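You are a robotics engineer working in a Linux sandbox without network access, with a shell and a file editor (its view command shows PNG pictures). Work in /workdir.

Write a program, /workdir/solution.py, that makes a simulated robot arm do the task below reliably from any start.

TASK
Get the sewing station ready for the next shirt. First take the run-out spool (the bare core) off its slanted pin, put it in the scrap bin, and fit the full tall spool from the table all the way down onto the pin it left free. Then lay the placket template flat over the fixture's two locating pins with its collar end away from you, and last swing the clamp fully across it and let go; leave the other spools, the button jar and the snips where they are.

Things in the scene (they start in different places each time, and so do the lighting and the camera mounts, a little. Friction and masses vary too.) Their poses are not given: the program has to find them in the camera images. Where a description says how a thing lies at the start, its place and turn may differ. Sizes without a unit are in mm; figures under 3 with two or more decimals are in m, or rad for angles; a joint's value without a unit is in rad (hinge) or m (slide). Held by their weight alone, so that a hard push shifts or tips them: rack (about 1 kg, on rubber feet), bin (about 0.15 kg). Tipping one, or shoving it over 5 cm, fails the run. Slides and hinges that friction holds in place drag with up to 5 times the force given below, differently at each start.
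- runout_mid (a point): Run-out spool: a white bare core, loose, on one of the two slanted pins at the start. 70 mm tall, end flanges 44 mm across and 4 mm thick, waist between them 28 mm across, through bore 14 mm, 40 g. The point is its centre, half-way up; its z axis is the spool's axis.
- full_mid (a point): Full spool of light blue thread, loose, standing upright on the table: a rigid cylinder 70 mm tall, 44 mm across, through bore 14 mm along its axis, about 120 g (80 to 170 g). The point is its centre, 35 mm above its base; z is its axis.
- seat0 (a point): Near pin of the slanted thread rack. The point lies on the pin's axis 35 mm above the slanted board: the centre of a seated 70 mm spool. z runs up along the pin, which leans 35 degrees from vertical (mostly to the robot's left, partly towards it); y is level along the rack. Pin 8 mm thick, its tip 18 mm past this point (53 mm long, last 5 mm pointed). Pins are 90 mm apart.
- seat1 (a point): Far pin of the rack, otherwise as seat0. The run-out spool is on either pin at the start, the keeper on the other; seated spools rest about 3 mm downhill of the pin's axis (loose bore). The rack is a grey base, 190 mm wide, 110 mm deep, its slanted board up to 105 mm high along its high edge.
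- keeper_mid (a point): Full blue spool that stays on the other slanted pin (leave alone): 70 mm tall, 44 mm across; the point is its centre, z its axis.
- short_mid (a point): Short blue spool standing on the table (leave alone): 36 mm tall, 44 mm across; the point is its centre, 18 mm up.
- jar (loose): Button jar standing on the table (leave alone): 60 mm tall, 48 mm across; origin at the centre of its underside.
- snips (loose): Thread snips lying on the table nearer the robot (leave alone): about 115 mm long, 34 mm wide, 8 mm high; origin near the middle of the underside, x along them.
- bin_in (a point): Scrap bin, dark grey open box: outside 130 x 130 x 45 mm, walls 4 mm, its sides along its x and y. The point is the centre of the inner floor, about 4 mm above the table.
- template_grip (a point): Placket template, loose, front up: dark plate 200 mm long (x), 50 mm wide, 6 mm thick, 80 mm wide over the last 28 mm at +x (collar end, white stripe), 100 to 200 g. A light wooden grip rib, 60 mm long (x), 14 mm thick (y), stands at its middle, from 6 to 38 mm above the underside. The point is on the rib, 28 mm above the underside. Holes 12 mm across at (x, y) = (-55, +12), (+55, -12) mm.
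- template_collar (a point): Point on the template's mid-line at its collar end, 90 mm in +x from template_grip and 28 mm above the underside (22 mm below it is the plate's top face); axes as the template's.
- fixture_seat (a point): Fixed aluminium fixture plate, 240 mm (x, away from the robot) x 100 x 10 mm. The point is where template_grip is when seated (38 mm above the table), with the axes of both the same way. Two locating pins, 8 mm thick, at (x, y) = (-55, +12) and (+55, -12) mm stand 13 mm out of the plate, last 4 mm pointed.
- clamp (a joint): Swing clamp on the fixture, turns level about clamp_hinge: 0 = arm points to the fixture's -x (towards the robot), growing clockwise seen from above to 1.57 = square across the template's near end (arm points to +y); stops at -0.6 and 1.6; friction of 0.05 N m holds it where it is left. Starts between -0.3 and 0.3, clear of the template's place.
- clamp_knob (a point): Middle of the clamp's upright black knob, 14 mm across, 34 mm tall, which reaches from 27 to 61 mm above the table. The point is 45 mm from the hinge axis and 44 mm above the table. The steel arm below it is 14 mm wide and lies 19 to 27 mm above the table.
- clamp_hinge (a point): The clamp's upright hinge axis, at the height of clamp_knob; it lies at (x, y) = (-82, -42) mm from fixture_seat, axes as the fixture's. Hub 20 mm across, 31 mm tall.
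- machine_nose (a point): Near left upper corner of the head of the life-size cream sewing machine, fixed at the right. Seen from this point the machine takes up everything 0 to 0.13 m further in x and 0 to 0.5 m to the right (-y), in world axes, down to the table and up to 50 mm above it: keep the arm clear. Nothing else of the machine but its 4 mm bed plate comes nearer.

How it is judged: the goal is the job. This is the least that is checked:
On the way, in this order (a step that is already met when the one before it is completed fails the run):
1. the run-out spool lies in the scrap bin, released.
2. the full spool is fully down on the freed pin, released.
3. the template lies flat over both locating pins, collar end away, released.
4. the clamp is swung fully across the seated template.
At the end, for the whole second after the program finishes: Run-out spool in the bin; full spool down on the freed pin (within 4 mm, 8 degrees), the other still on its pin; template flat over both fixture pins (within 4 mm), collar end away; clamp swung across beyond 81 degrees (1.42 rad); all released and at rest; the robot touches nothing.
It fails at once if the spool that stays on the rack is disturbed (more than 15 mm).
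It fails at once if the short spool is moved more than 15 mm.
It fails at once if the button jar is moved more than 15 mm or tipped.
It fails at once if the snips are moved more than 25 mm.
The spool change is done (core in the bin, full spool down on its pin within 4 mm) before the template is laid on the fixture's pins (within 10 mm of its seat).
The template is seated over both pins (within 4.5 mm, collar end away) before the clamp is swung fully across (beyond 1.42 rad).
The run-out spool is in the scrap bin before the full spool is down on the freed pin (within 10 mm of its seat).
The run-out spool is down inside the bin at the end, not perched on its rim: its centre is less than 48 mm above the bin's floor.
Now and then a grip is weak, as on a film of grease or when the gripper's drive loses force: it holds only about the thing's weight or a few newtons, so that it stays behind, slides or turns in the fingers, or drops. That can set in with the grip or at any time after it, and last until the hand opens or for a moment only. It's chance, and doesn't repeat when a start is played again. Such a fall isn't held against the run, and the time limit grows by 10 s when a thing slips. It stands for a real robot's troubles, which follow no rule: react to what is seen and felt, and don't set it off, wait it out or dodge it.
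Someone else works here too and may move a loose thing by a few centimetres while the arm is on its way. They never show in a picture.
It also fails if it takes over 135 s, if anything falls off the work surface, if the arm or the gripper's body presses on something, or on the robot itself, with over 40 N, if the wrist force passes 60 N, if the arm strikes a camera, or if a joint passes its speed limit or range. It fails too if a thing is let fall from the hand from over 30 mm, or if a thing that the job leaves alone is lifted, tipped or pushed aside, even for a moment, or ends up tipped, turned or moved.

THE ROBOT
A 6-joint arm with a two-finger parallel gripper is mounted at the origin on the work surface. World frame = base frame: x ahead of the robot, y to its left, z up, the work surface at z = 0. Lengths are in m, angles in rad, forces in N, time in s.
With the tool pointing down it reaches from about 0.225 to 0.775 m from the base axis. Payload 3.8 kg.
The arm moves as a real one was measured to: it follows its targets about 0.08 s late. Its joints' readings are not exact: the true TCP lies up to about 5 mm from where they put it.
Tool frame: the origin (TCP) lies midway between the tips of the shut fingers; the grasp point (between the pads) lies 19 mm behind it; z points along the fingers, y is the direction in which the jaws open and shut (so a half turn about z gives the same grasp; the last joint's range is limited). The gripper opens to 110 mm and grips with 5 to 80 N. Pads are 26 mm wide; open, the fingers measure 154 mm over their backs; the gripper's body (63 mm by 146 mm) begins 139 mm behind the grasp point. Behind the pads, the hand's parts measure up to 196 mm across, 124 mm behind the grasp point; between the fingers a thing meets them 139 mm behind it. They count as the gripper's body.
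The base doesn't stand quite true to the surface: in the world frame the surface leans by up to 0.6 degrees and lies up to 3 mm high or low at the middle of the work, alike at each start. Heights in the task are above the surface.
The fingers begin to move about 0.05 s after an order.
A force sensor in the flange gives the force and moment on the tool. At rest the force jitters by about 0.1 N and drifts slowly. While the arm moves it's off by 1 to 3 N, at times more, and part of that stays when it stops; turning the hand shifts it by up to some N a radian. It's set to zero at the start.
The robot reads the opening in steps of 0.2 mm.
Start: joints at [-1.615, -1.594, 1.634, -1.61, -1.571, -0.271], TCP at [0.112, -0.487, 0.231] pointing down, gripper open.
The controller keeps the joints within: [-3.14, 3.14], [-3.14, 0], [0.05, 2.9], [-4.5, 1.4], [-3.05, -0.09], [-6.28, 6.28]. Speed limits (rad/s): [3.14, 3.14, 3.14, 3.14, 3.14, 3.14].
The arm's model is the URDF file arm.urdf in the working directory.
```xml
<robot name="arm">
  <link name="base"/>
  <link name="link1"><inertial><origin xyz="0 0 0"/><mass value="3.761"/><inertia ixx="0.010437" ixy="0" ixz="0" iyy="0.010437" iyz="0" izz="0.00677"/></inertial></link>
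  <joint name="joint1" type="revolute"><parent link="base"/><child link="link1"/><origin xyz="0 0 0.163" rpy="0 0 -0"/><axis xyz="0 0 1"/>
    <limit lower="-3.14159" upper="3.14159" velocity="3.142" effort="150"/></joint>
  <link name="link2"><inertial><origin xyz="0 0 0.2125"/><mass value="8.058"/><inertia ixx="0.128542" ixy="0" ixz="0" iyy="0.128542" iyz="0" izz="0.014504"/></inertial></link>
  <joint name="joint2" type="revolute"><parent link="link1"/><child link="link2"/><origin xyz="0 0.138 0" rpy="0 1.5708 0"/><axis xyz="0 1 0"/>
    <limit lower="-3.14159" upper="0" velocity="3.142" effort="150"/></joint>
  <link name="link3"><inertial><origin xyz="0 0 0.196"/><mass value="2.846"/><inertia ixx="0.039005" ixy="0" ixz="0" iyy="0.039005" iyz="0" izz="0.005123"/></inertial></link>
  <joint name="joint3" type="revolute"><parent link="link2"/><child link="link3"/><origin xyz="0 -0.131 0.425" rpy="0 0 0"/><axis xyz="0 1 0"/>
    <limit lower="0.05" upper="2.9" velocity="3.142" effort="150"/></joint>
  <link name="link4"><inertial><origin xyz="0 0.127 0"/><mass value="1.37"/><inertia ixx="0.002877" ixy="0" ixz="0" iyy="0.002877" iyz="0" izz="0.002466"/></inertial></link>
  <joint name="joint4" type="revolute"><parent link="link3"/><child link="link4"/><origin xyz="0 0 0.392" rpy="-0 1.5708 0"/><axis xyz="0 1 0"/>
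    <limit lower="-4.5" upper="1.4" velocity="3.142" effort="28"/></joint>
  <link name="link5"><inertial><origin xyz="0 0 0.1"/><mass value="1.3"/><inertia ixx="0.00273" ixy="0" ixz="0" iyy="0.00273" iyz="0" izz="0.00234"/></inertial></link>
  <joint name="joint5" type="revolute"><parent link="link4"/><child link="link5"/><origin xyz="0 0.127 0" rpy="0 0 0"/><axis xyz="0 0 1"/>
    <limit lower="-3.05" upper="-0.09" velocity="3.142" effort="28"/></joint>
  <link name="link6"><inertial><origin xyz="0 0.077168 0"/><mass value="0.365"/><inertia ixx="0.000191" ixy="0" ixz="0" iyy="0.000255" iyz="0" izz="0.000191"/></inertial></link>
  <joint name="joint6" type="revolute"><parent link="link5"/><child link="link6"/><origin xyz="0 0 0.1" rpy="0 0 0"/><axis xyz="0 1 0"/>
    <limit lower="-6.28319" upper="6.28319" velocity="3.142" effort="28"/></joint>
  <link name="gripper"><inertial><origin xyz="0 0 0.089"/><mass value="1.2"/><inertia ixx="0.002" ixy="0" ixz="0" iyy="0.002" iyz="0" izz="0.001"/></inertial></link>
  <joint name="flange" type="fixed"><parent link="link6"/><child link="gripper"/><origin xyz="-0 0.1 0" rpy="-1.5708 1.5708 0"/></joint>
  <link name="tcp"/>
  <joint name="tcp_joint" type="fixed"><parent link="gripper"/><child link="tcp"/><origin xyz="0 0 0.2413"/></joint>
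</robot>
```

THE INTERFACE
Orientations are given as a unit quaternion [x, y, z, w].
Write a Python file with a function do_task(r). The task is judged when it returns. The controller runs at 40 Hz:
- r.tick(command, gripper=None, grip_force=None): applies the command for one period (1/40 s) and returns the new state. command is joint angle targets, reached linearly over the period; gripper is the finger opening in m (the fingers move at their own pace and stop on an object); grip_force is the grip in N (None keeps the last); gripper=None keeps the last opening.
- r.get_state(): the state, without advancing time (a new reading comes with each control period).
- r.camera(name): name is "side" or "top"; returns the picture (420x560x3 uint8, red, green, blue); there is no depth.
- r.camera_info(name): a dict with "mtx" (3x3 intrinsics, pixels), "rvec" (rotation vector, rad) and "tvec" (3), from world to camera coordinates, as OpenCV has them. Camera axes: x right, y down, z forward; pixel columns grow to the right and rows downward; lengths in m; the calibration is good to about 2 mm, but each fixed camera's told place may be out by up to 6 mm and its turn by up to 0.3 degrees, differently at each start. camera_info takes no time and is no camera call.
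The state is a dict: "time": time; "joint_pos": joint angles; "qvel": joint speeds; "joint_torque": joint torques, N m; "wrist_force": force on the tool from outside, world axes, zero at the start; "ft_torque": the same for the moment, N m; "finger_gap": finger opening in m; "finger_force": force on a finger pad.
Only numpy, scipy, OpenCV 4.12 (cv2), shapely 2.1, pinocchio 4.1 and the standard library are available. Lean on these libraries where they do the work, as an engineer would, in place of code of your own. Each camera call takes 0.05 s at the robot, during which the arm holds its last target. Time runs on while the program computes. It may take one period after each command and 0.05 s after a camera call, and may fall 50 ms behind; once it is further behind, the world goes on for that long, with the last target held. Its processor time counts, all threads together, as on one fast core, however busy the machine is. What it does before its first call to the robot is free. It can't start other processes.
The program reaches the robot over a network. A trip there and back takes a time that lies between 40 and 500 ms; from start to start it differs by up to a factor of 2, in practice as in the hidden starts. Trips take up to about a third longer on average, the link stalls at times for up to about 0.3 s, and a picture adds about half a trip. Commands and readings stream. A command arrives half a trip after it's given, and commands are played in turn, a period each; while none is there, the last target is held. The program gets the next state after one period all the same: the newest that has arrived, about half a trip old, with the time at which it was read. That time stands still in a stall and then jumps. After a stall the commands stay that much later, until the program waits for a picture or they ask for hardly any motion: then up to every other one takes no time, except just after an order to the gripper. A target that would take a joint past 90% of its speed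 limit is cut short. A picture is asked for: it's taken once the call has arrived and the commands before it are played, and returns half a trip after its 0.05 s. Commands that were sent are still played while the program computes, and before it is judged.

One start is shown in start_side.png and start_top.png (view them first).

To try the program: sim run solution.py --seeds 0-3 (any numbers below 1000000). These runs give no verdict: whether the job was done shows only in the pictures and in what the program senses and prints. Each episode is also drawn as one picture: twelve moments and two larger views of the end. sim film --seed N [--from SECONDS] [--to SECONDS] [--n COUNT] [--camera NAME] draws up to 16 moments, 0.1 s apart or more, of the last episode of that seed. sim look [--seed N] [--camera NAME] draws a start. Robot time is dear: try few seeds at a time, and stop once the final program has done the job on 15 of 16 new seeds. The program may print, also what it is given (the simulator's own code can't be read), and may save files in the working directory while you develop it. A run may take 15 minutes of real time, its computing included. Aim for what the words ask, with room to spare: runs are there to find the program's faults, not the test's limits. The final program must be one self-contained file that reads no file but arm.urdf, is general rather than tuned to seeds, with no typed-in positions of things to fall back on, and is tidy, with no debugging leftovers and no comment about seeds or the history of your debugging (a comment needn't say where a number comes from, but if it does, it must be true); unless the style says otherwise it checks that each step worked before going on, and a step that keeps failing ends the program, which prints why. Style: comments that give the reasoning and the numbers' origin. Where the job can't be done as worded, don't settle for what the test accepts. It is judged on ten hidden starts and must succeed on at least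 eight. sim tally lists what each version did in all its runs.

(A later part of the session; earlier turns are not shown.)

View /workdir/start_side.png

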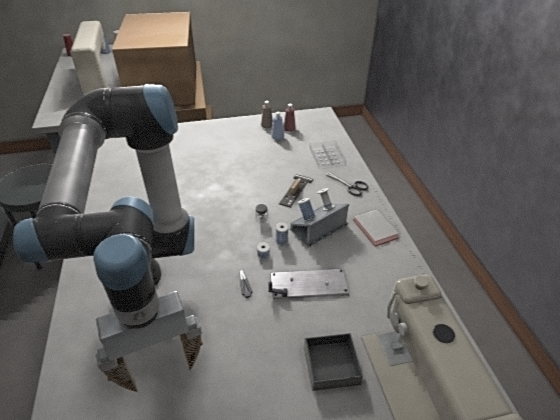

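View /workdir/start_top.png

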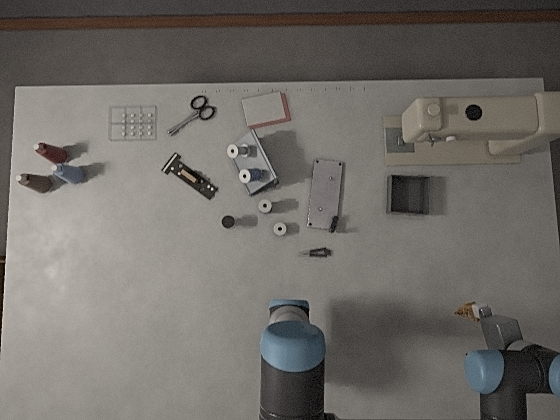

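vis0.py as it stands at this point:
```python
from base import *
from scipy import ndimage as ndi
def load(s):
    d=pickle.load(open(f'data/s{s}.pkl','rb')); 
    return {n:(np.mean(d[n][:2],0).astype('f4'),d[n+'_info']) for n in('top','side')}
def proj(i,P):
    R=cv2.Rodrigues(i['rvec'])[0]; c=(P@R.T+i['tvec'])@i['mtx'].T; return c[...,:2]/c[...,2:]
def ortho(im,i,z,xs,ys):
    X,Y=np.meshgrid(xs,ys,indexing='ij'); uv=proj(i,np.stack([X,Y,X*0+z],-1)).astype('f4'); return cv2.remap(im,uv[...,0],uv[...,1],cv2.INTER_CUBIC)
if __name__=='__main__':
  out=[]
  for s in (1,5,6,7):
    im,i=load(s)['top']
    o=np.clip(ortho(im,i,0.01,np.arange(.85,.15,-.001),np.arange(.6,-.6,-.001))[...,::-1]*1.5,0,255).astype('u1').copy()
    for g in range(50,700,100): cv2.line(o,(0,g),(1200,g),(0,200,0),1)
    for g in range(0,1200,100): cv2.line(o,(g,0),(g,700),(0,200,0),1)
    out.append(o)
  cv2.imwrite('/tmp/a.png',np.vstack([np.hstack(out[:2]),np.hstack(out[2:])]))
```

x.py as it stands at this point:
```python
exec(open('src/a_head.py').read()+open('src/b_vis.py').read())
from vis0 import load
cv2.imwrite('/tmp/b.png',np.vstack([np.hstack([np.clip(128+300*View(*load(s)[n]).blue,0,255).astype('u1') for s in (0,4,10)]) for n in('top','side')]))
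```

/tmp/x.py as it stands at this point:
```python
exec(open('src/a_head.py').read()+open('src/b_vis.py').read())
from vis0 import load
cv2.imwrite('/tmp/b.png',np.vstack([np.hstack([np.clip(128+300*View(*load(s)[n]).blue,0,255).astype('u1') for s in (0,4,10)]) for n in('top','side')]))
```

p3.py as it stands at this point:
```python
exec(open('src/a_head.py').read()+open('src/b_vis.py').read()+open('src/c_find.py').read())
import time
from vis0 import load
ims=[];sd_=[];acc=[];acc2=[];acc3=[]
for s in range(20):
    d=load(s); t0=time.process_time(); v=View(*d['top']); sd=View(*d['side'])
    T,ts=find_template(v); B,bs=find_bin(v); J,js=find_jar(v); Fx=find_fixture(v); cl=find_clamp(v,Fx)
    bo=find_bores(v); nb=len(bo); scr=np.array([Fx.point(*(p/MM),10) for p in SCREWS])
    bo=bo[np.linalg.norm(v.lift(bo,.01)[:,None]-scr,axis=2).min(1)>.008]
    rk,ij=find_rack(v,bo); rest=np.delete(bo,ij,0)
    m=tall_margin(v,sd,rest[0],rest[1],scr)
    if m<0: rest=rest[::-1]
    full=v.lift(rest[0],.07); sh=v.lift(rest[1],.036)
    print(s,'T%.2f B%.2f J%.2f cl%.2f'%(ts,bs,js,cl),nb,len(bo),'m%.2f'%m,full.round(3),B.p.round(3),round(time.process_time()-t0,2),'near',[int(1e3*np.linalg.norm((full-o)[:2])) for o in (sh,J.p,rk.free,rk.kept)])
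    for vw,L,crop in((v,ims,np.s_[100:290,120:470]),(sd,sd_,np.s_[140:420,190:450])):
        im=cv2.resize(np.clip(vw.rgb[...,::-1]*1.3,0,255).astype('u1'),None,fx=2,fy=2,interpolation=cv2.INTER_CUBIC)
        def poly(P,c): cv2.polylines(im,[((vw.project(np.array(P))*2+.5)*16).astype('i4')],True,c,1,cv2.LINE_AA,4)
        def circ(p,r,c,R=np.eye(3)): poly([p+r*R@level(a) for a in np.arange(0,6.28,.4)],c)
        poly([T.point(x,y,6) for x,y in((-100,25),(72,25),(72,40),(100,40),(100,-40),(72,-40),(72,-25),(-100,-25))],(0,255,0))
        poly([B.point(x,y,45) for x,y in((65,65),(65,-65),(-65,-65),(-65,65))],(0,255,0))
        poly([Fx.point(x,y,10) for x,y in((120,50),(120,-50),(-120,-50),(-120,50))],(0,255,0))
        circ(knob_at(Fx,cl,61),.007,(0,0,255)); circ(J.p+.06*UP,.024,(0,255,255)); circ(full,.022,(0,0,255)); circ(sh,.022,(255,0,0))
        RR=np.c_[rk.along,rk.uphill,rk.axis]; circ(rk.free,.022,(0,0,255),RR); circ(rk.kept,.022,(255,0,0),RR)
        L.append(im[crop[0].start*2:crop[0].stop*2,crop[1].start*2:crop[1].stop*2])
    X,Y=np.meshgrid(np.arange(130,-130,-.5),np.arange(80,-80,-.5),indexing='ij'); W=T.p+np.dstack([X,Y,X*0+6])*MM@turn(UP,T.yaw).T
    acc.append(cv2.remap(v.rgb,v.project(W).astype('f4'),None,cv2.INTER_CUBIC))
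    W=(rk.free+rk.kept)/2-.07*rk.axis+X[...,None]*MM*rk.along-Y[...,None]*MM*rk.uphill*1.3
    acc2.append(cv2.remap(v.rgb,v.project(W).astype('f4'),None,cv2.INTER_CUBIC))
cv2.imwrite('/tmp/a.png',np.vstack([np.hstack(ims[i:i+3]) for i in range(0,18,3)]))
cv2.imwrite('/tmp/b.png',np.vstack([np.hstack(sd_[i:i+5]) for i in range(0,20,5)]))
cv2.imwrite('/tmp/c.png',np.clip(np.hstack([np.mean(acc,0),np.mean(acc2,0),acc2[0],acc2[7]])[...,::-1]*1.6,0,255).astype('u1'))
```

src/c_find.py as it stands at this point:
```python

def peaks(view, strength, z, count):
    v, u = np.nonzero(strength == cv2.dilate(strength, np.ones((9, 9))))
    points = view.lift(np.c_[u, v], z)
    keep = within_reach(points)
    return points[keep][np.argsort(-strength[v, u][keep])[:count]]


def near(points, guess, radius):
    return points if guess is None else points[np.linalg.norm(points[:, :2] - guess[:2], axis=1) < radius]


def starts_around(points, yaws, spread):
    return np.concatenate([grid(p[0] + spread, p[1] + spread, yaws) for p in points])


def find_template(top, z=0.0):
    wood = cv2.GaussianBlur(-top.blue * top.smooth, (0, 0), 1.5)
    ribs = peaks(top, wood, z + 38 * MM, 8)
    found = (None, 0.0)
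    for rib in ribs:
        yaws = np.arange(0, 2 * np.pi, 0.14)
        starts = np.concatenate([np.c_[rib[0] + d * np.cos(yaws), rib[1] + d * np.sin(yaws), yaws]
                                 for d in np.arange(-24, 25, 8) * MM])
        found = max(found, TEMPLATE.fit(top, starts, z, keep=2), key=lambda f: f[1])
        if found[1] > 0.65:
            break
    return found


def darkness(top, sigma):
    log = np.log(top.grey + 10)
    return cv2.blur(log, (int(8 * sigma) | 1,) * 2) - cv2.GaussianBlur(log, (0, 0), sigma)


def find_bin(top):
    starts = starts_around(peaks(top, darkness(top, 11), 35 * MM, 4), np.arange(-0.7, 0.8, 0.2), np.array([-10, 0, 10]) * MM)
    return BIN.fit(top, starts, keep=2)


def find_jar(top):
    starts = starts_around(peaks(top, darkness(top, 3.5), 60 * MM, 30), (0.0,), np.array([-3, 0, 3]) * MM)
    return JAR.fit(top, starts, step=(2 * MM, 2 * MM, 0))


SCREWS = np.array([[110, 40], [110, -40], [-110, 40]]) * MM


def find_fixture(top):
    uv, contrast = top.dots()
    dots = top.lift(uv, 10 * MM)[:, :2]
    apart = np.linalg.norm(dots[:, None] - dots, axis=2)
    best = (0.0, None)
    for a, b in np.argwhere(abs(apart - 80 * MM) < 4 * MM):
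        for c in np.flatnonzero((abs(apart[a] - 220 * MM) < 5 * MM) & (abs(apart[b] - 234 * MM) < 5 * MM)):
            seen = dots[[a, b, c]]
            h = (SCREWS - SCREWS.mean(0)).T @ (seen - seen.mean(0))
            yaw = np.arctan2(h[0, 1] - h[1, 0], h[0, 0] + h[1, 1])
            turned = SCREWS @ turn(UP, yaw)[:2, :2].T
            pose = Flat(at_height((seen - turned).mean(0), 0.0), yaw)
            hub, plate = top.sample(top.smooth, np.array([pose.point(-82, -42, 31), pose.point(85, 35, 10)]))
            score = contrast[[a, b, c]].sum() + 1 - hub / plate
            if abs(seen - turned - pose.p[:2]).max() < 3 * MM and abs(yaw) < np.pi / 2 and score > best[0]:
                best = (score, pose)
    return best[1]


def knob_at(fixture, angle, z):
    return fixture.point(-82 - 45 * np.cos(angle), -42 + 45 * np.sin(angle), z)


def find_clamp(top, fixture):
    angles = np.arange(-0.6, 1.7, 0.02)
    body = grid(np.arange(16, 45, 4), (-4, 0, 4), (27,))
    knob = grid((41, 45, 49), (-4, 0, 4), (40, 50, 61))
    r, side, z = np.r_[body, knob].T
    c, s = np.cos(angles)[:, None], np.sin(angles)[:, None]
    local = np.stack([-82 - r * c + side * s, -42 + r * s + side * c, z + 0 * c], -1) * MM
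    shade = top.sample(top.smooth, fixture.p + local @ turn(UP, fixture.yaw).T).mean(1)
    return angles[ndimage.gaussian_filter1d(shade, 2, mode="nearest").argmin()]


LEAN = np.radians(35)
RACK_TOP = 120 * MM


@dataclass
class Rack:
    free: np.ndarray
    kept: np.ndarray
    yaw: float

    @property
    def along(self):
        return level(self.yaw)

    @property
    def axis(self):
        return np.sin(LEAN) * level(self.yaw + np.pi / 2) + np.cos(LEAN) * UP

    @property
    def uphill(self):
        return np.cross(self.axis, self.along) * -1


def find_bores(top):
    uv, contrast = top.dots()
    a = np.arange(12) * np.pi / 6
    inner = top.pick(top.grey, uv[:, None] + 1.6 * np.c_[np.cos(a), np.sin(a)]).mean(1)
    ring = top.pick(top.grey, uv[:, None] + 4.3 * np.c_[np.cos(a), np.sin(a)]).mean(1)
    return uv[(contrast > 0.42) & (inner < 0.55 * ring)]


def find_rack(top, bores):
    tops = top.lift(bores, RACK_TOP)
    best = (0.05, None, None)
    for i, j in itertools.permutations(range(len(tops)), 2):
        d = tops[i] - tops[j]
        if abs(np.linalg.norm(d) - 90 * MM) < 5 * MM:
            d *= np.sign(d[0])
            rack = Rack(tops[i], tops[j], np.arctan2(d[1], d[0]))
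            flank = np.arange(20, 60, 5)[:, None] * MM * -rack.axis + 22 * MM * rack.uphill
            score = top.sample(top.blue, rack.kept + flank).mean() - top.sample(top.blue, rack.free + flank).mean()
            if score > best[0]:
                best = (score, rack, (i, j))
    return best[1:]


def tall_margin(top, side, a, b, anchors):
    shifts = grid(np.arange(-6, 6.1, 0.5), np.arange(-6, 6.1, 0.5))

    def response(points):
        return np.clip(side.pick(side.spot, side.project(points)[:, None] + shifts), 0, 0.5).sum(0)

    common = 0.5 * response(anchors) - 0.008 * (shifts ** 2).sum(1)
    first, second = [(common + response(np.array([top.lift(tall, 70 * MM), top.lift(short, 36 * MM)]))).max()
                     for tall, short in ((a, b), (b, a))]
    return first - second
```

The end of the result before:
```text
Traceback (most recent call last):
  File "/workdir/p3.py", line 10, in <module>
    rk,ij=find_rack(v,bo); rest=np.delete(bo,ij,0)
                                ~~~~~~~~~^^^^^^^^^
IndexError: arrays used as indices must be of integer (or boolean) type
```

```bash
cd /workdir; sed -i 's/return np.cross(self.axis, self.along) \* -1/return np.cross(self.along, self.axis)/' src/c_find.py; cat > x.py <<'E'
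exec(open('src/a_head.py').read()+open('src/b_vis.py').read()+open('src/c_find.py').read())
from vis0 import load
for s in range(20):
    top=View(*load(s)['top']); uv,contrast=top.dots()
    a = np.arange(12) * np.pi / 6
    inner = top.pick(top.grey, uv[:, None] + 1.6 * np.c_[np.cos(a), np.sin(a)]).mean(1)
    ring = top.pick(top.grey, uv[:, None] + 4.3 * np.c_[np.cos(a), np.sin(a)]).mean(1)
    print(s,' '.join('%.2f/%.2f'%(contrast[k],inner[k]/ring[k]) for k in np.argsort(-contrast)[:10]))
E
python x.py
```

```text
0 0.86/0.40 0.76/0.56 0.71/0.45 0.68/0.59 0.49/0.83 0.40/0.89 0.28/0.51 0.27/0.91 0.24/0.84 0.23/0.75
1 0.77/0.47 0.75/0.60 0.71/0.48 0.54/0.62 0.45/0.64 0.39/0.75 0.36/0.53 0.28/0.86 0.26/0.85 0.25/0.66
2 0.89/0.41 0.80/0.37 0.78/0.47 0.69/0.52 0.56/0.73 0.50/0.67 0.34/0.78 0.26/0.78 0.23/0.82 0.20/0.86
3 0.88/0.41 0.86/0.38 0.83/0.50 0.80/0.49 0.55/0.64 0.43/0.76 0.42/0.62 0.33/0.81 0.31/0.80 0.27/0.79
4 0.85/0.44 0.81/0.40 0.78/0.55 0.77/0.54 0.56/0.77 0.38/0.79 0.36/0.84 0.34/0.61 0.32/0.77 0.25/0.78
5 0.82/0.39 0.79/0.56 0.76/0.44 0.74/0.56 0.57/0.75 0.56/0.62 0.50/0.63 0.34/0.68 0.32/0.70 0.30/0.82
6 0.86/0.48 0.82/0.38 0.76/0.50 0.61/0.57 0.47/0.81 0.36/0.78 0.27/0.88 0.23/0.79 0.22/0.80 0.21/0.84
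7 0.86/0.46 0.83/0.43 0.82/0.47 0.70/0.51 0.57/0.70 0.50/0.73 0.43/0.48 0.39/0.81 0.29/0.86 0.28/0.40
8 0.89/0.40 0.84/0.45 0.82/0.44 0.81/0.46 0.56/0.80 0.53/0.79 0.30/0.89 0.28/0.72 0.25/0.79 0.24/0.76
9 0.87/0.39 0.79/0.49 0.72/0.48 0.65/0.58 0.55/0.68 0.50/0.70 0.50/0.77 0.32/0.86 0.24/0.54 0.19/0.70
10 0.74/0.46 0.74/0.57 0.73/0.58 0.66/0.51 0.47/0.83 0.40/0.94 0.35/0.72 0.34/0.91 0.28/0.70 0.27/0.82
11 0.87/0.40 0.77/0.47 0.72/0.63 0.68/0.61 0.56/0.73 0.52/0.62 0.42/0.61 0.41/0.75 0.26/0.59 0.24/0.66
12 0.86/0.43 0.79/0.53 0.71/0.37 0.60/0.66 0.55/0.77 0.52/0.80 0.41/0.89 0.28/0.92 0.27/0.65 0.26/0.83
13 0.83/0.44 0.82/0.44 0.73/0.57 0.60/0.63 0.49/0.71 0.48/0.77 0.44/0.68 0.24/0.69 0.23/0.67 0.21/0.57
14 0.86/0.42 0.83/0.52 0.79/0.44 0.62/0.63 0.56/0.65 0.55/0.61 0.53/0.68 0.36/0.51 0.33/0.72 0.21/0.71
15 0.82/0.47 0.72/0.47 0.63/0.64 0.52/0.67 0.46/0.75 0.45/0.68 0.36/0.83 0.23/0.56 0.20/0.74 0.19/0.80
16 0.83/0.42 0.76/0.38 0.74/0.62 0.69/0.61 0.53/0.83 0.50/0.73 0.41/0.91 0.27/0.83 0.26/0.82 0.24/0.64
17 0.78/0.51 0.76/0.48 0.73/0.48 0.69/0.53 0.54/0.71 0.52/0.75 0.44/0.73 0.29/0.82 0.24/0.83 0.21/0.68
18 0.90/0.33 0.82/0.46 0.82/0.49 0.69/0.57 0.58/0.85 0.48/0.65 0.47/0.59 0.39/0.66 0.37/0.56 0.36/0.67
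19 0.87/0.44 0.77/0.57 0.74/0.46 0.69/0.58 0.54/0.83 0.53/0.77 0.47/0.76 0.31/0.63 0.25/0.42 0.25/0.79
```

```bash
cd /workdir; python - <<'E'
s=open('src/c_find.py').read()
a=s.index("    a = np.arange(12)"); b=s.index("def find_rack")
s=s[:a]+"    order = np.argsort(-contrast)\n    return uv[order[contrast[order] > 0.35]]\n\n\n"+s[b:]
open('src/c_find.py','w').write(s)
E
python p3.py
```

View /tmp/a.png

View /tmp/b.png

View /tmp/c.png

```text
0 T0.74 B0.79 J0.88 cl0.02 6 4 m-0.43 [0.517 0.036 0.07 ] [ 0.479 -0.465  0.   ] 0.14 near [296, 84, 217, 181]
1 T0.80 B0.77 J0.88 cl0.16 7 5 m-0.85 [ 0.139 -0.542  0.07 ] [ 0.438 -0.464  0.   ] 0.08 near [704, 917, 856, 940]
2 T0.76 B0.80 J0.92 cl0.22 6 4 m-0.58 [0.377 0.247 0.07 ] [ 0.466 -0.427  0.   ] 0.12 near [158, 283, 308, 365]
3 T0.81 B0.81 J0.87 cl0.20 7 5 m-0.60 [ 0.698 -0.415  0.07 ] [ 0.461 -0.374  0.   ] 0.11 near [487, 643, 545, 577]
4 T0.80 B0.81 J0.91 cl0.08 7 5 m0.38 [0.544 0.189 0.07 ] [ 0.382 -0.316  0.   ] 0.14 near [217, 203, 126, 83]
5 T0.82 B0.78 J0.89 cl0.18 7 4 m-0.37 [0.402 0.311 0.07 ] [ 0.405 -0.306  0.   ] 0.12 near [321, 250, 94, 165]
6 T0.81 B0.82 J0.91 cl-0.12 6 4 m-0.66 [0.51 0.17 0.07] [ 0.449 -0.348  0.   ] 0.08 near [211, 205, 105, 118]
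7 T0.83 B0.82 J0.88 cl-0.12 8 5 m-0.88 [0.5   0.057 0.07 ] [ 0.434 -0.272  0.   ] 0.08 near [65, 93, 145, 56]
8 T0.83 B0.81 J0.88 cl0.26 6 4 m-0.67 [0.457 0.014 0.07 ] [ 0.401 -0.371  0.   ] 0.08 near [170, 85, 228, 138]
9 T0.77 B0.76 J0.89 cl-0.10 7 4 m-0.38 [0.485 0.218 0.07 ] [ 0.531 -0.35   0.   ] 0.11 near [236, 133, 127, 72]
10 T0.78 B0.79 J0.91 cl0.20 7 5 m-0.54 [0.69  0.161 0.07 ] [ 0.437 -0.404  0.   ] 0.11 near [265, 261, 98, 146]
11 T0.76 B0.79 J0.85 cl-0.30 8 5 m-0.82 [0.464 0.157 0.07 ] [ 0.431 -0.484  0.   ] 0.08 near [175, 191, 175, 113]
12 T0.82 B0.73 J0.87 cl-0.08 7 4 m0.92 [ 0.466 -0.003  0.07 ] [ 0.391 -0.435  0.   ] 0.14 near [79, 230, 305, 228]
13 T0.80 B0.79 J0.87 cl0.10 7 4 m-0.84 [0.449 0.038 0.07 ] [ 0.509 -0.261  0.   ] 0.11 near [72, 149, 171, 253]
14 T0.82 B0.78 J0.84 cl-0.22 8 5 m-0.70 [ 0.137 -0.551  0.07 ] [ 0.382 -0.393  0.   ] 0.11 near [693, 731, 852, 934]
15 T0.79 B0.77 J0.89 cl0.00 7 4 m-0.67 [0.395 0.299 0.07 ] [ 0.406 -0.427  0.   ] 0.14 near [257, 182, 252, 171]
16 T0.80 B0.77 J0.91 cl-0.10 7 4 m0.52 [0.362 0.286 0.07 ] [ 0.463 -0.33   0.   ] 0.14 near [187, 304, 205, 128]
17 T0.82 B0.80 J0.89 cl0.10 7 4 m-0.83 [0.451 0.091 0.07 ] [ 0.394 -0.414  0.   ] 0.08 near [160, 101, 161, 103]
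18 T0.83 B0.79 J0.87 cl-0.20 10 7 m0.73 [0.433 0.142 0.07 ] [ 0.395 -0.335  0.   ] 0.17 near [158, 109, 133, 206]
19 T0.73 B0.80 J0.89 cl-0.26 7 4 m-0.78 [0.572 0.064 0.07 ] [ 0.418 -0.416  0.   ] 0.11 near [128, 183, 180, 168]
```

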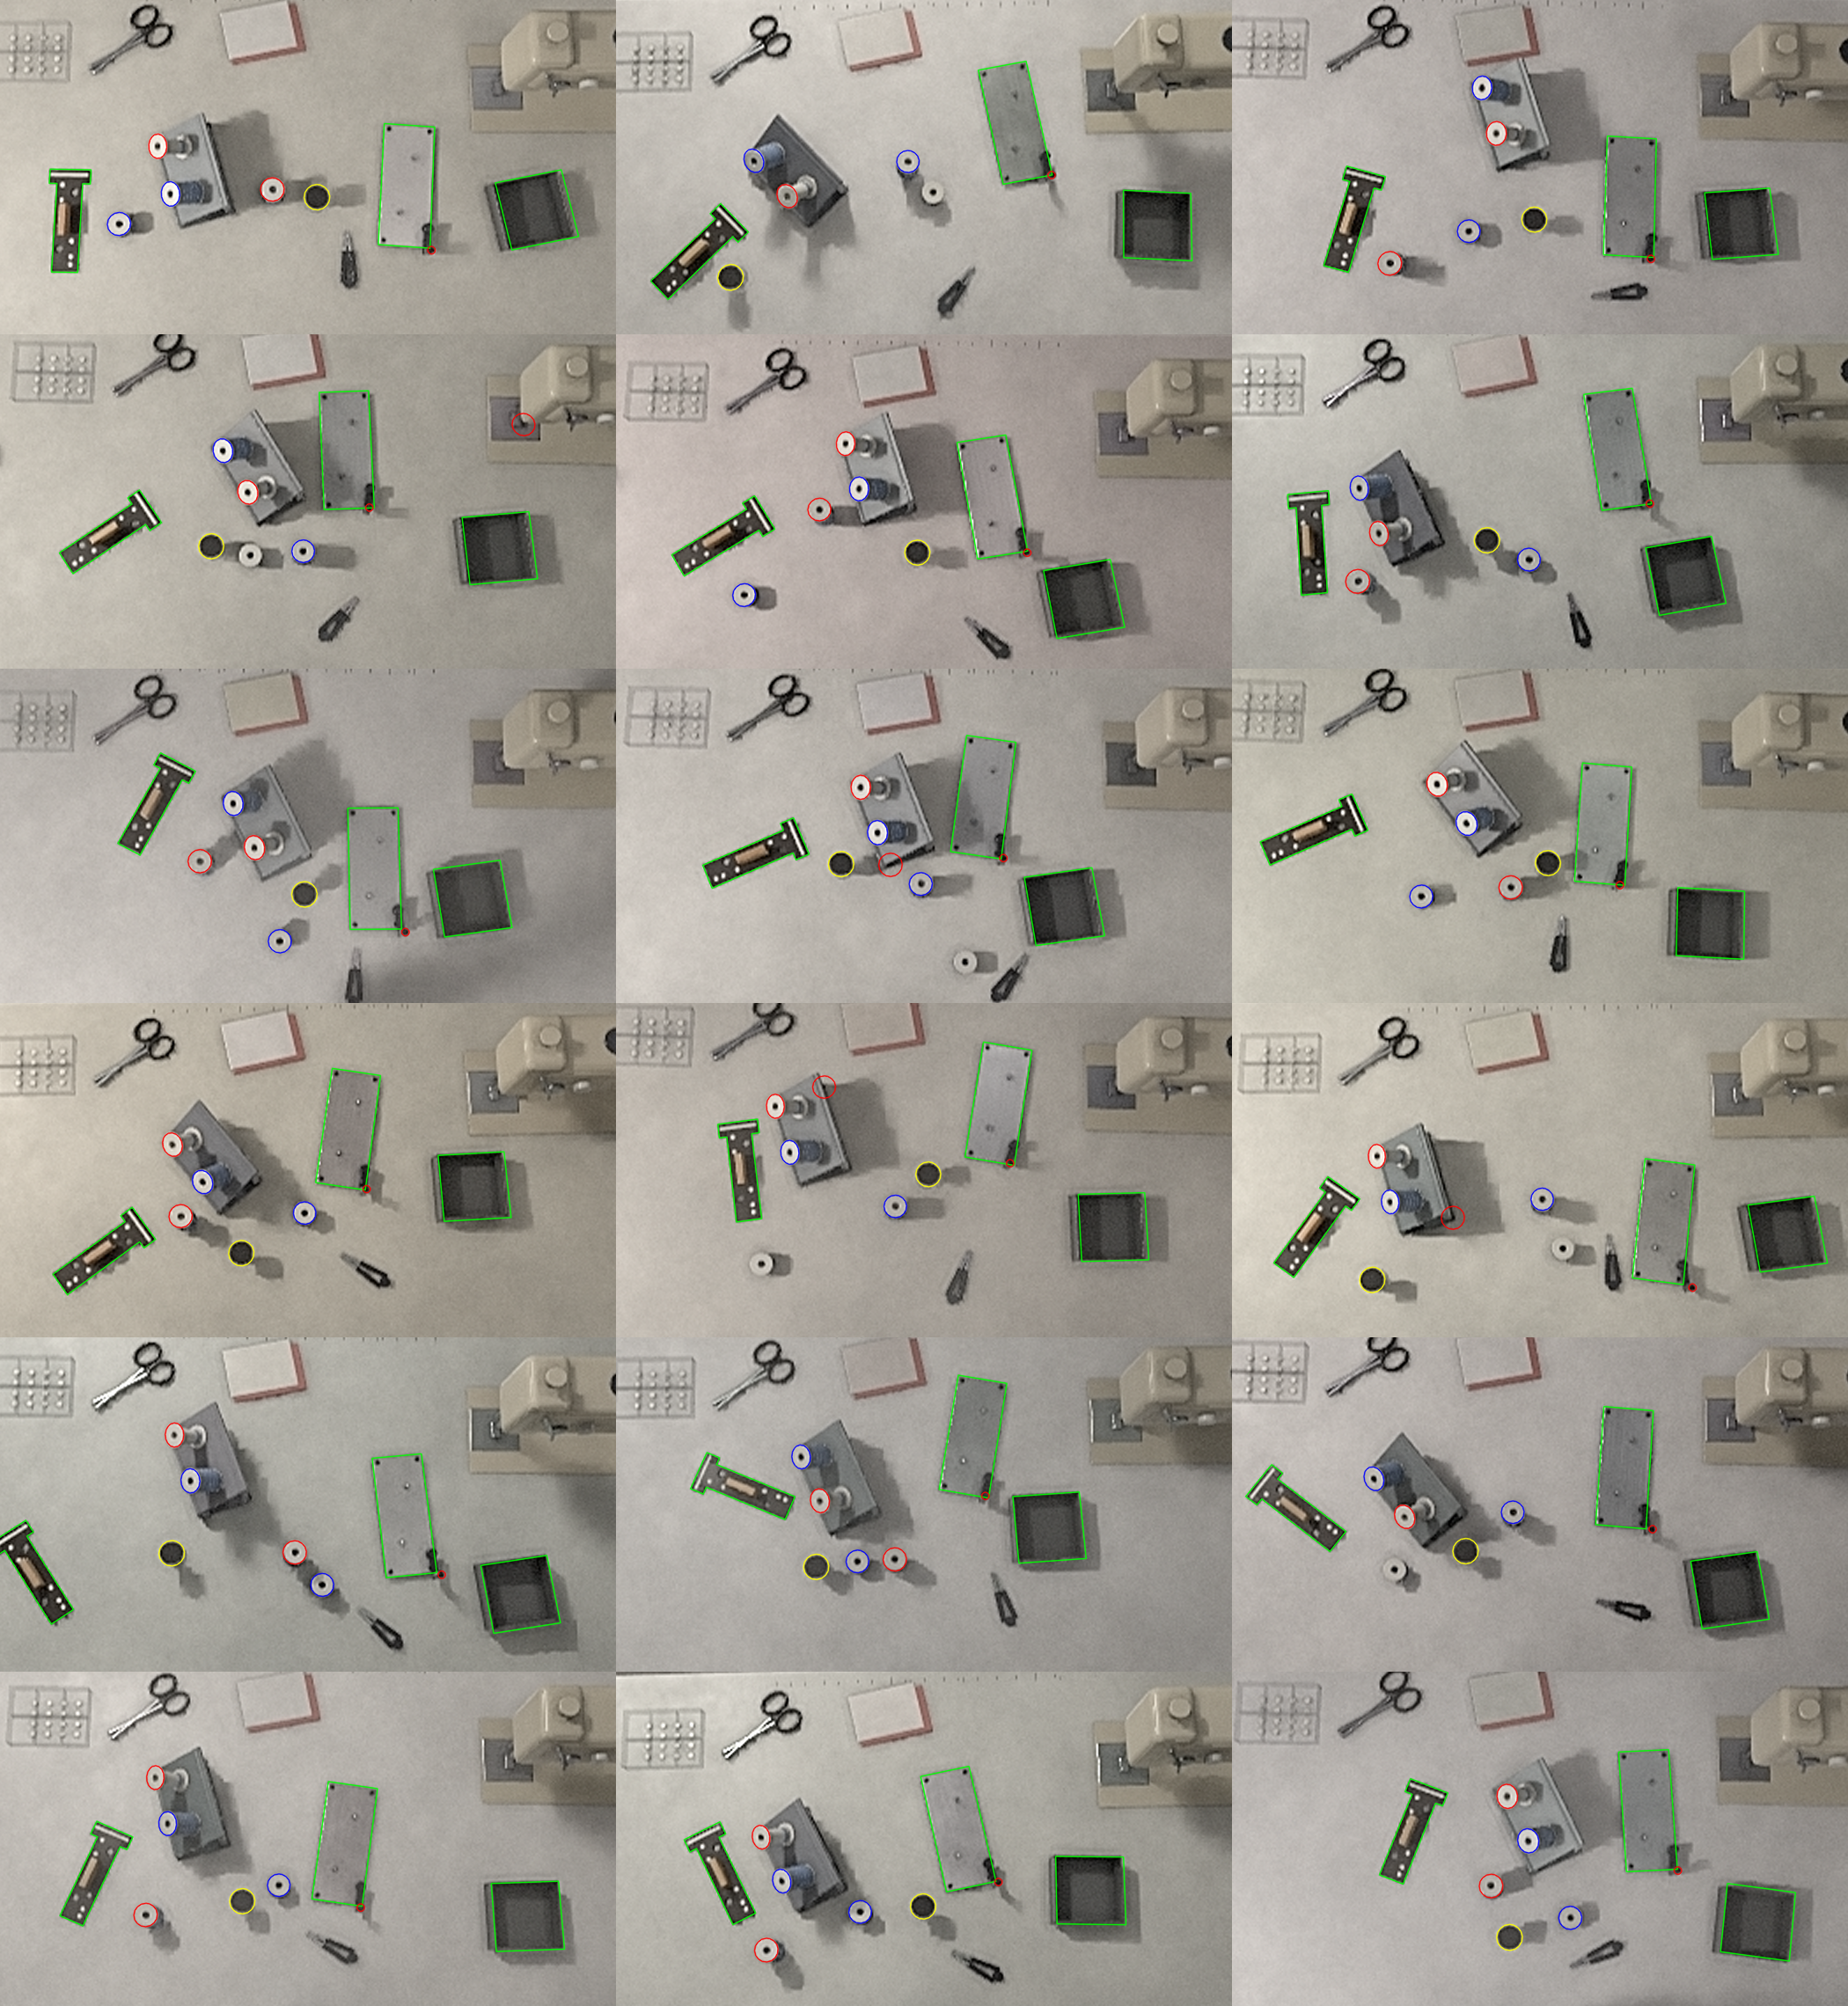

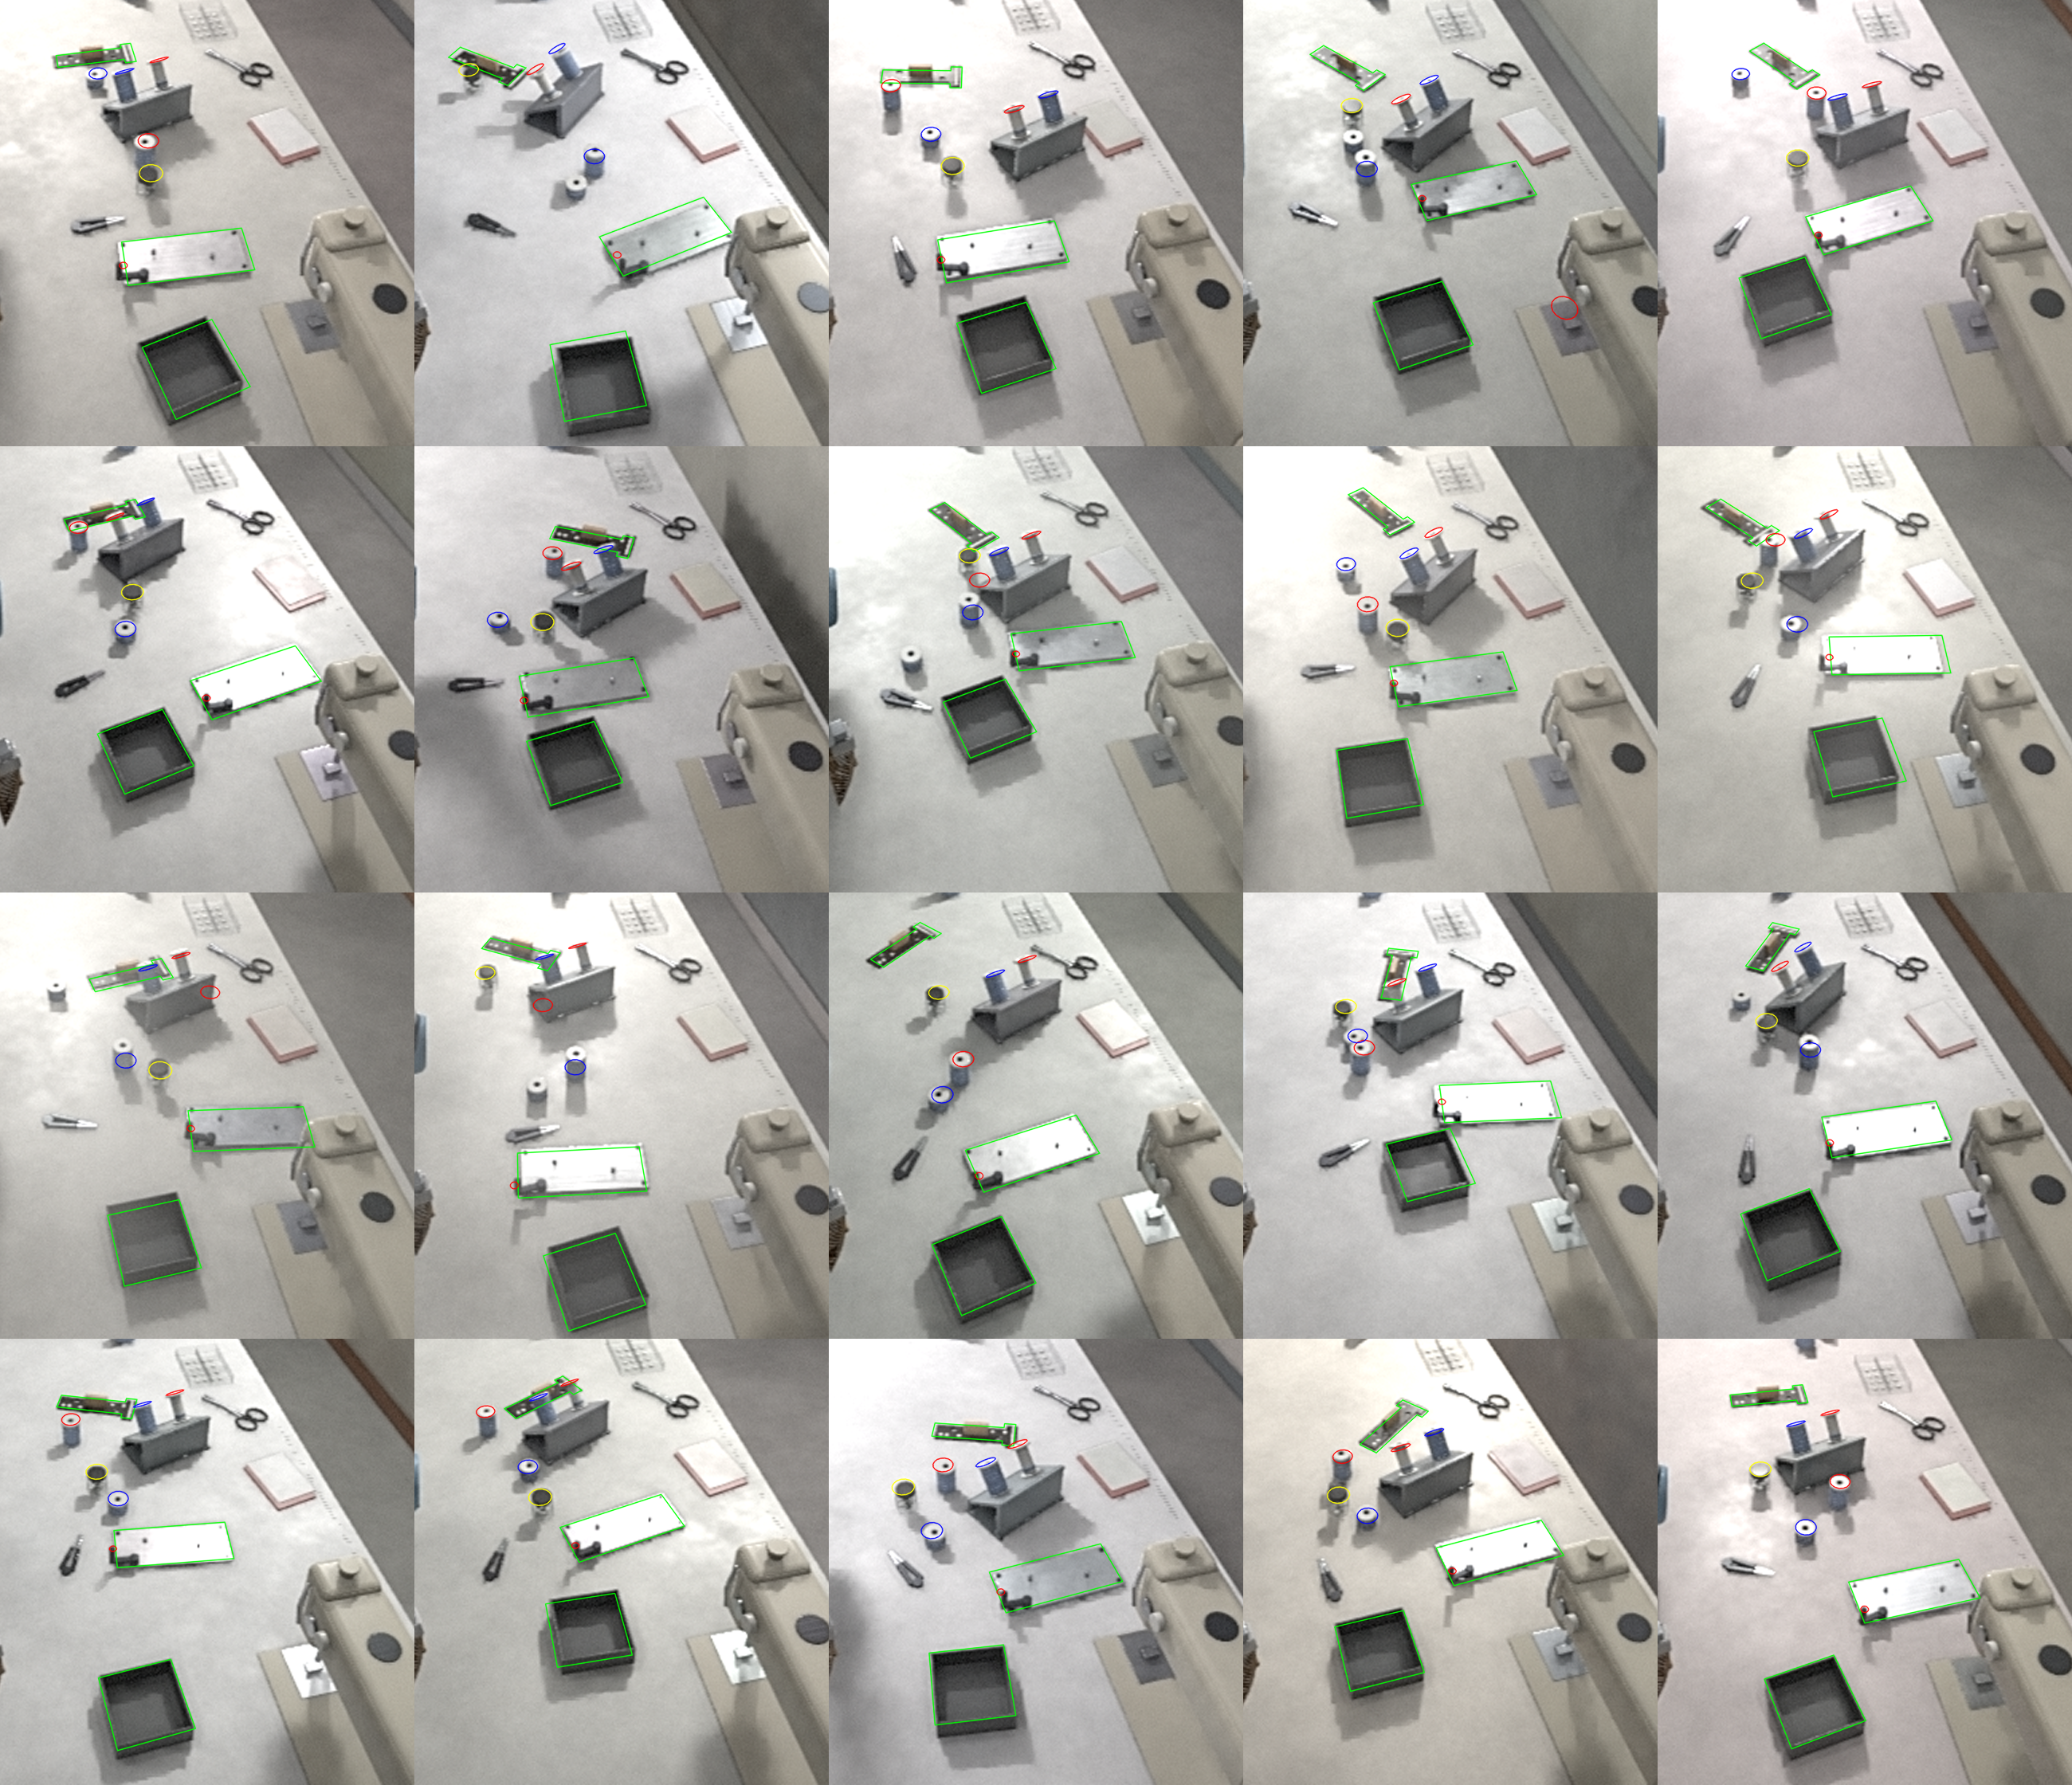

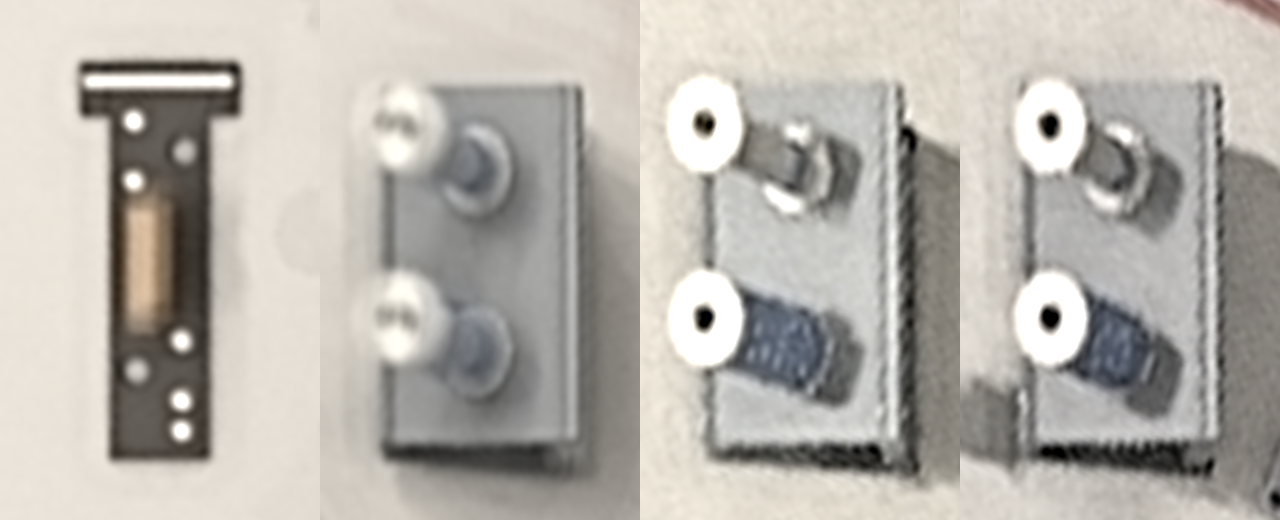

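```bash
cd /workdir; cat src/a_head.py src/b_vis.py src/c_find.py > e2.py; sed 's/^from scipy.*//' base.py >> e2.py; cat >> e2.py <<'E'
def do_task(r):
    a=A(r); top=View(np.mean([r.camera('top') for i in range(2)],0),r.camera_info('top'))
    Fx=find_fixture(top); P=Fx.point(-55,12,10)
    R=frame([0,0,-1],level(Fx.yaw)); R2=frame([0,0,-1],level(Fx.yaw+np.pi/2))
    a.tick(a.q,gripper=.04,grip_force=5)
    a.line([.35,-.3,.2],R,1.5); a.line(P+.1*UP,R,1.5); a.line(P+.012*UP,R,1.2); st=a.wait(.8); f0=st['wrist_force'].copy()
    n0=len(a.log)
    a.line(P-.01*UP,R,22/3,stop=lambda s:s['wrist_force'][2]-f0[2]>3); st=a.wait(.8)
    for q,s in a.log[-60::3]: print('%.2f'%s['time'],(fk(q)[0][2]*1e3).round(2),(fk(s['joint_pos'])[0]*1e3).round(2),(s['wrist_force']-f0).round(1))
    z=fk(st['joint_pos'])[0][2]; P[2]=z+.003
    for RR,off,sp,gf in ((R,0,.04,5),(R,.004,.04,5),(R,-.004,.04,5),(R,.004,1,5),(R2,0,.04,5),(R2,.004,.04,5)):
        a.line(P+RR[:,1]*off,RR,1.2 if np.abs(fk(a.q)[1]-RR).max()>.1 else .4); f0=a.wait(.6)['wrist_force'].copy(); n=len(a.log)
        for i in range(60): a.tick(a.q,gripper=max(0,.04-sp*(i+1)/40),grip_force=gf)
        print('off',off,sp)
        for q,s in a.log[n+10::5]: print('  %.2f gap %.1f ff %.1f'%(s['time'],s['finger_gap']*1e3,s['finger_force']),((fk(s['joint_pos'])[0]-P)@RR*1e3).round(2),((s['wrist_force']-f0)@RR).round(1))
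        a.wait(.4,gripper=.04)
    a.line(P+.1*UP,R2,1); a.save('data/e2.pkl')
E
sim run e2.py --seeds 0
```

```text
seed 0: ran (29.89 s)
  peaks (forces smoothed over 0.04 s; joint_speed as a share of its limit): {'wrist_N': 13.25, 'joint_speed': 0.77}
  printed:
    7.45 17.04 [ 478.52 -210.87   18.08] [ 0.3  0.  -0. ]
    7.53 16.82 [ 478.53 -210.88   17.87] [ 0.4  0.2 -0.1]
    7.60 16.59 [ 478.52 -210.88   17.64] [ 0.5  0.2 -0.1]
    7.67 16.37 [ 478.53 -210.88   17.42] [ 0.4  0.4 -0.1]
    7.75 16.14 [ 478.53 -210.88   17.19] [ 0.5  0.5 -0.3]
    7.82 15.92 [ 478.52 -210.87   16.99] [ 0.7  0.6 -0.2]
    7.90 15.69 [ 478.52 -210.88   16.74] [ 0.6  0.6 -0.1]
    7.97 15.47 [ 478.52 -210.88   16.55] [0.5 0.3 0. ]
    8.05 15.24 [ 478.55 -210.9    16.33] [0.5 0.9 1.4]
    8.12 15.02 [ 478.59 -210.93   16.19] [-0.2  1.1  3.4]
    8.19 15.02 [ 478.61 -210.95   16.07] [-0.5  1.4  5.3]
    8.28 15.02 [ 478.65 -210.98   15.93] [-1.2  1.8  7.4]
    8.35 15.02 [ 478.69 -211.01   15.8 ] [-2.3  1.9 10.1]
    8.42 15.02 [ 478.72 -211.03   15.7 ] [-2.8  2.6 11.7]
    8.49 15.02 [ 478.75 -211.05   15.64] [-3.   2.8 12.8]
    8.57 15.02 [ 478.75 -211.04   15.64] [-3.3  2.7 12.8]
    8.65 15.02 [ 478.75 -211.06   15.65] [-3.1  2.7 12.6]
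    8.72 15.02 [ 478.75 -211.05   15.64] [-3.2  2.8 12.8]
    8.80 15.02 [ 478.75 -211.05   15.64] [-3.2  2.7 12.8]
    8.88 15.02 [ 478.75 -211.05   15.65] [-3.2  2.6 12.5]
    off 0 0.04
      10.20 gap 40.0 ff 0.0 [ 0.   -0.    0.01] [-0.2 -0.3 -0.2]
      10.32 gap 38.3 ff 0.0 [ 0.  0. -0.] [ 0.1 -0.5 -0.4]
      10.45 gap 33.7 ff 0.0 [-0. -0.  0.] [ 0.  -0.3 -0. ]
      10.57 gap 28.7 ff 0.0 [-0.   -0.01  0.  ] [-0.1 -0.5 -0.2]
      10.69 gap 24.1 ff 0.0 [-0.   -0.01  0.01] [ 0.1 -0.4 -0.3]
      10.82 gap 18.8 ff 0.0 [-0. -0.  0.] [-0.1 -0.3 -0.1]
      10.95 gap 13.8 ff 0.6 [-0.   -0.06  0.02] [-0.  -1.3 -0.1]
      11.07 gap 10.0 ff 5.0 [ 0.01 -1.04  0.34] [  0.5 -10.3  -3.8]
      11.20 gap 9.8 ff 5.0 [-0.   -1.14  0.36] [  0.4 -10.2  -3.9]
      11.32 gap 9.8 ff 5.0 [ 0.01 -1.15  0.37] [  0.5 -10.4  -3.8]
    off 0.004 0.04
      13.10 gap 40.0 ff 0.0 [0. 4. 0.] [-0.1 -0.   0.2]
      13.22 gap 38.7 ff 0.0 [ 0.01  4.   -0.  ] [-0.1 -0.1 -0.1]
      13.35 gap 33.7 ff 0.0 [0.01 3.99 0.01] [-0.1 -0.1 -0.2]
      13.47 gap 28.7 ff 0.0 [ 0.  4. -0.] [-0.3 -0.1  0. ]
      13.60 gap 23.7 ff 0.0 [-0.  4.  0.] [-0.2 -0.2 -0.2]
      13.72 gap 18.8 ff 4.5 [0.01 3.33 0.23] [-0.  -9.3 -3.3]
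      13.85 gap 17.8 ff 5.0 [-0.    2.85  0.37] [ 0.2 -9.6 -3.9]
      13.97 gap 17.8 ff 5.0 [-0.01  2.85  0.37] [ 0.1 -9.7 -3.9]
      14.10 gap 17.8 ff 5.0 [0.   2.85 0.36] [ 0.3 -9.8 -4.1]
      14.22 gap 17.8 ff 5.0 [-0.    2.84  0.37] [ 0.4 -9.6 -3.9]
    off -0.004 0.04
      16.00 gap 40.0 ff 0.0 [ 0. -4.  0.] [ 0.1  0.3 -0. ]
      16.12 gap 38.3 ff 0.0 [ 0. -4.  0.] [0.2 0.3 0.2]
      16.25 gap 33.7 ff 0.0 [ 0.   -4.   -0.01] [0.1 0.1 0.1]
      16.38 gap 28.7 ff 0.0 [-0.   -3.99 -0.01] [-0.  -0.1  0.2]
      16.50 gap 23.7 ff 0.0 [-0. -4.  0.] [0.2 0.1 0.2]
      16.62 gap 19.1 ff 0.0 [ 0.01 -4.   -0.  ] [ 0.1  0.1 -0. ]
      16.75 gap 16.3 ff 0.0 [-0. -4. -0.] [ 0.3 -0.1  0. ]
      16.88 gap 11.5 ff 0.0 [ 0. -4. -0.] [0.3 0.1 0.1]
      16.98 gap 7.0 ff 0.4 [-0.   -3.99 -0.  ] [ 0.3  0.6 -0.3]
      17.12 gap 5.1 ff 5.0 [ 0.   -3.94 -0.02] [0.1 0.7 0.1]
    off 0.004 1
      18.90 gap 40.0 ff 0.0 [ 0.  4. -0.] [-0.  -0.  -0.1]
      19.01 gap 30.9 ff 0.0 [-0.01  4.   -0.01] [ 0.1 -0.1 -0.1]
      19.15 gap 17.8 ff 5.0 [-0.01  2.86  0.38] [ 0.8 -9.3 -4.1]
      19.27 gap 17.8 ff 5.0 [-0.01  2.85  0.36] [ 0.9 -9.6 -4.1]
      19.38 gap 17.8 ff 5.0 [-0.    2.84  0.37] [ 1.1 -9.7 -4.2]
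      19.52 gap 17.8 ff 5.0 [-0.    2.84  0.37] [ 0.9 -9.6 -4.2]
      19.65 gap 17.8 ff 5.0 [-0.01  2.84  0.37] [ 0.8 -9.6 -4. ]
      19.77 gap 17.8 ff 5.0 [-0.    2.85  0.37] [ 0.9 -9.7 -4. ]
      19.90 gap 17.8 ff 5.0 [-0.01  2.85  0.36] [ 1.  -9.7 -3.9]
      20.02 gap 17.8 ff 5.0 [0.   2.84 0.37] [ 1.  -9.5 -4. ]
    off 0 0.04
      22.59 gap 40.0 ff 0.0 [0.   0.01 0.  ] [-0.1  0.  -0.2]
      22.73 gap 38.3 ff 0.0 [-0.  0. -0.] [ 0.  -0.1  0.2]
      22.85 gap 33.7 ff 0.0 [ 0.   -0.01 -0.  ] [-0.1  0.2  0.1]
      22.97 gap 29.1 ff 0.0 [-0.  0. -0.] [ 0.1 -0.3  0.1]
      23.10 gap 23.7 ff 0.0 [-0.  0. -0.] [0.  0.2 0.1]
      23.22 gap 19.1 ff 0.0 [-0.    0.01  0.01] [0.  0.2 0.1]
      23.35 gap 13.8 ff 0.0 [-0.  0.  0.] [-0.1  0.1  0. ]
      23.48 gap 8.8 ff 0.0 [-0.01  0.   -0.01] [-0.1 -0.2  0. ]
      23.60 gap 5.1 ff 5.0 [ 0.   -0.15 -0.03] [-0.2 -1.2  0.5]
      23.73 gap 5.1 ff 5.0 [-0.   -0.16 -0.03] [-0.1 -1.4  0.5]
    off 0.004 0.04
      25.50 gap 40.0 ff 0.0 [0.   4.   0.01] [0.2 0.2 0. ]
      25.62 gap 38.3 ff 0.0 [0.   3.99 0.  ] [ 0.  -0.2 -0.1]
      25.74 gap 34.0 ff 0.0 [0. 4. 0.] [-0.2  0.1 -0.1]
      25.88 gap 28.7 ff 0.0 [0.   4.   0.01] [ 0.2  0.2 -0.4]
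      25.99 gap 24.1 ff 0.0 [0. 4. 0.] [ 0.1 -0.1  0.1]
      26.12 gap 18.8 ff 0.0 [0. 4. 0.] [ 0. -0. -0.]
      26.25 gap 13.8 ff 1.0 [-0.    3.91 -0.02] [-0.1 -1.7  0. ]
      26.38 gap 9.8 ff 5.0 [ 0.02  2.74 -0.21] [ -0.6 -10.2   3.5]
      26.50 gap 9.6 ff 5.0 [ 0.03  2.62 -0.21] [ -0.2 -10.    3.3]
      26.62 gap 9.6 ff 5.0 [ 0.02  2.62 -0.21] [ -0.6 -10.4   3.4]
seed 0 drawn, picture: /workdir/pics/film_22_0.png
1 run
```

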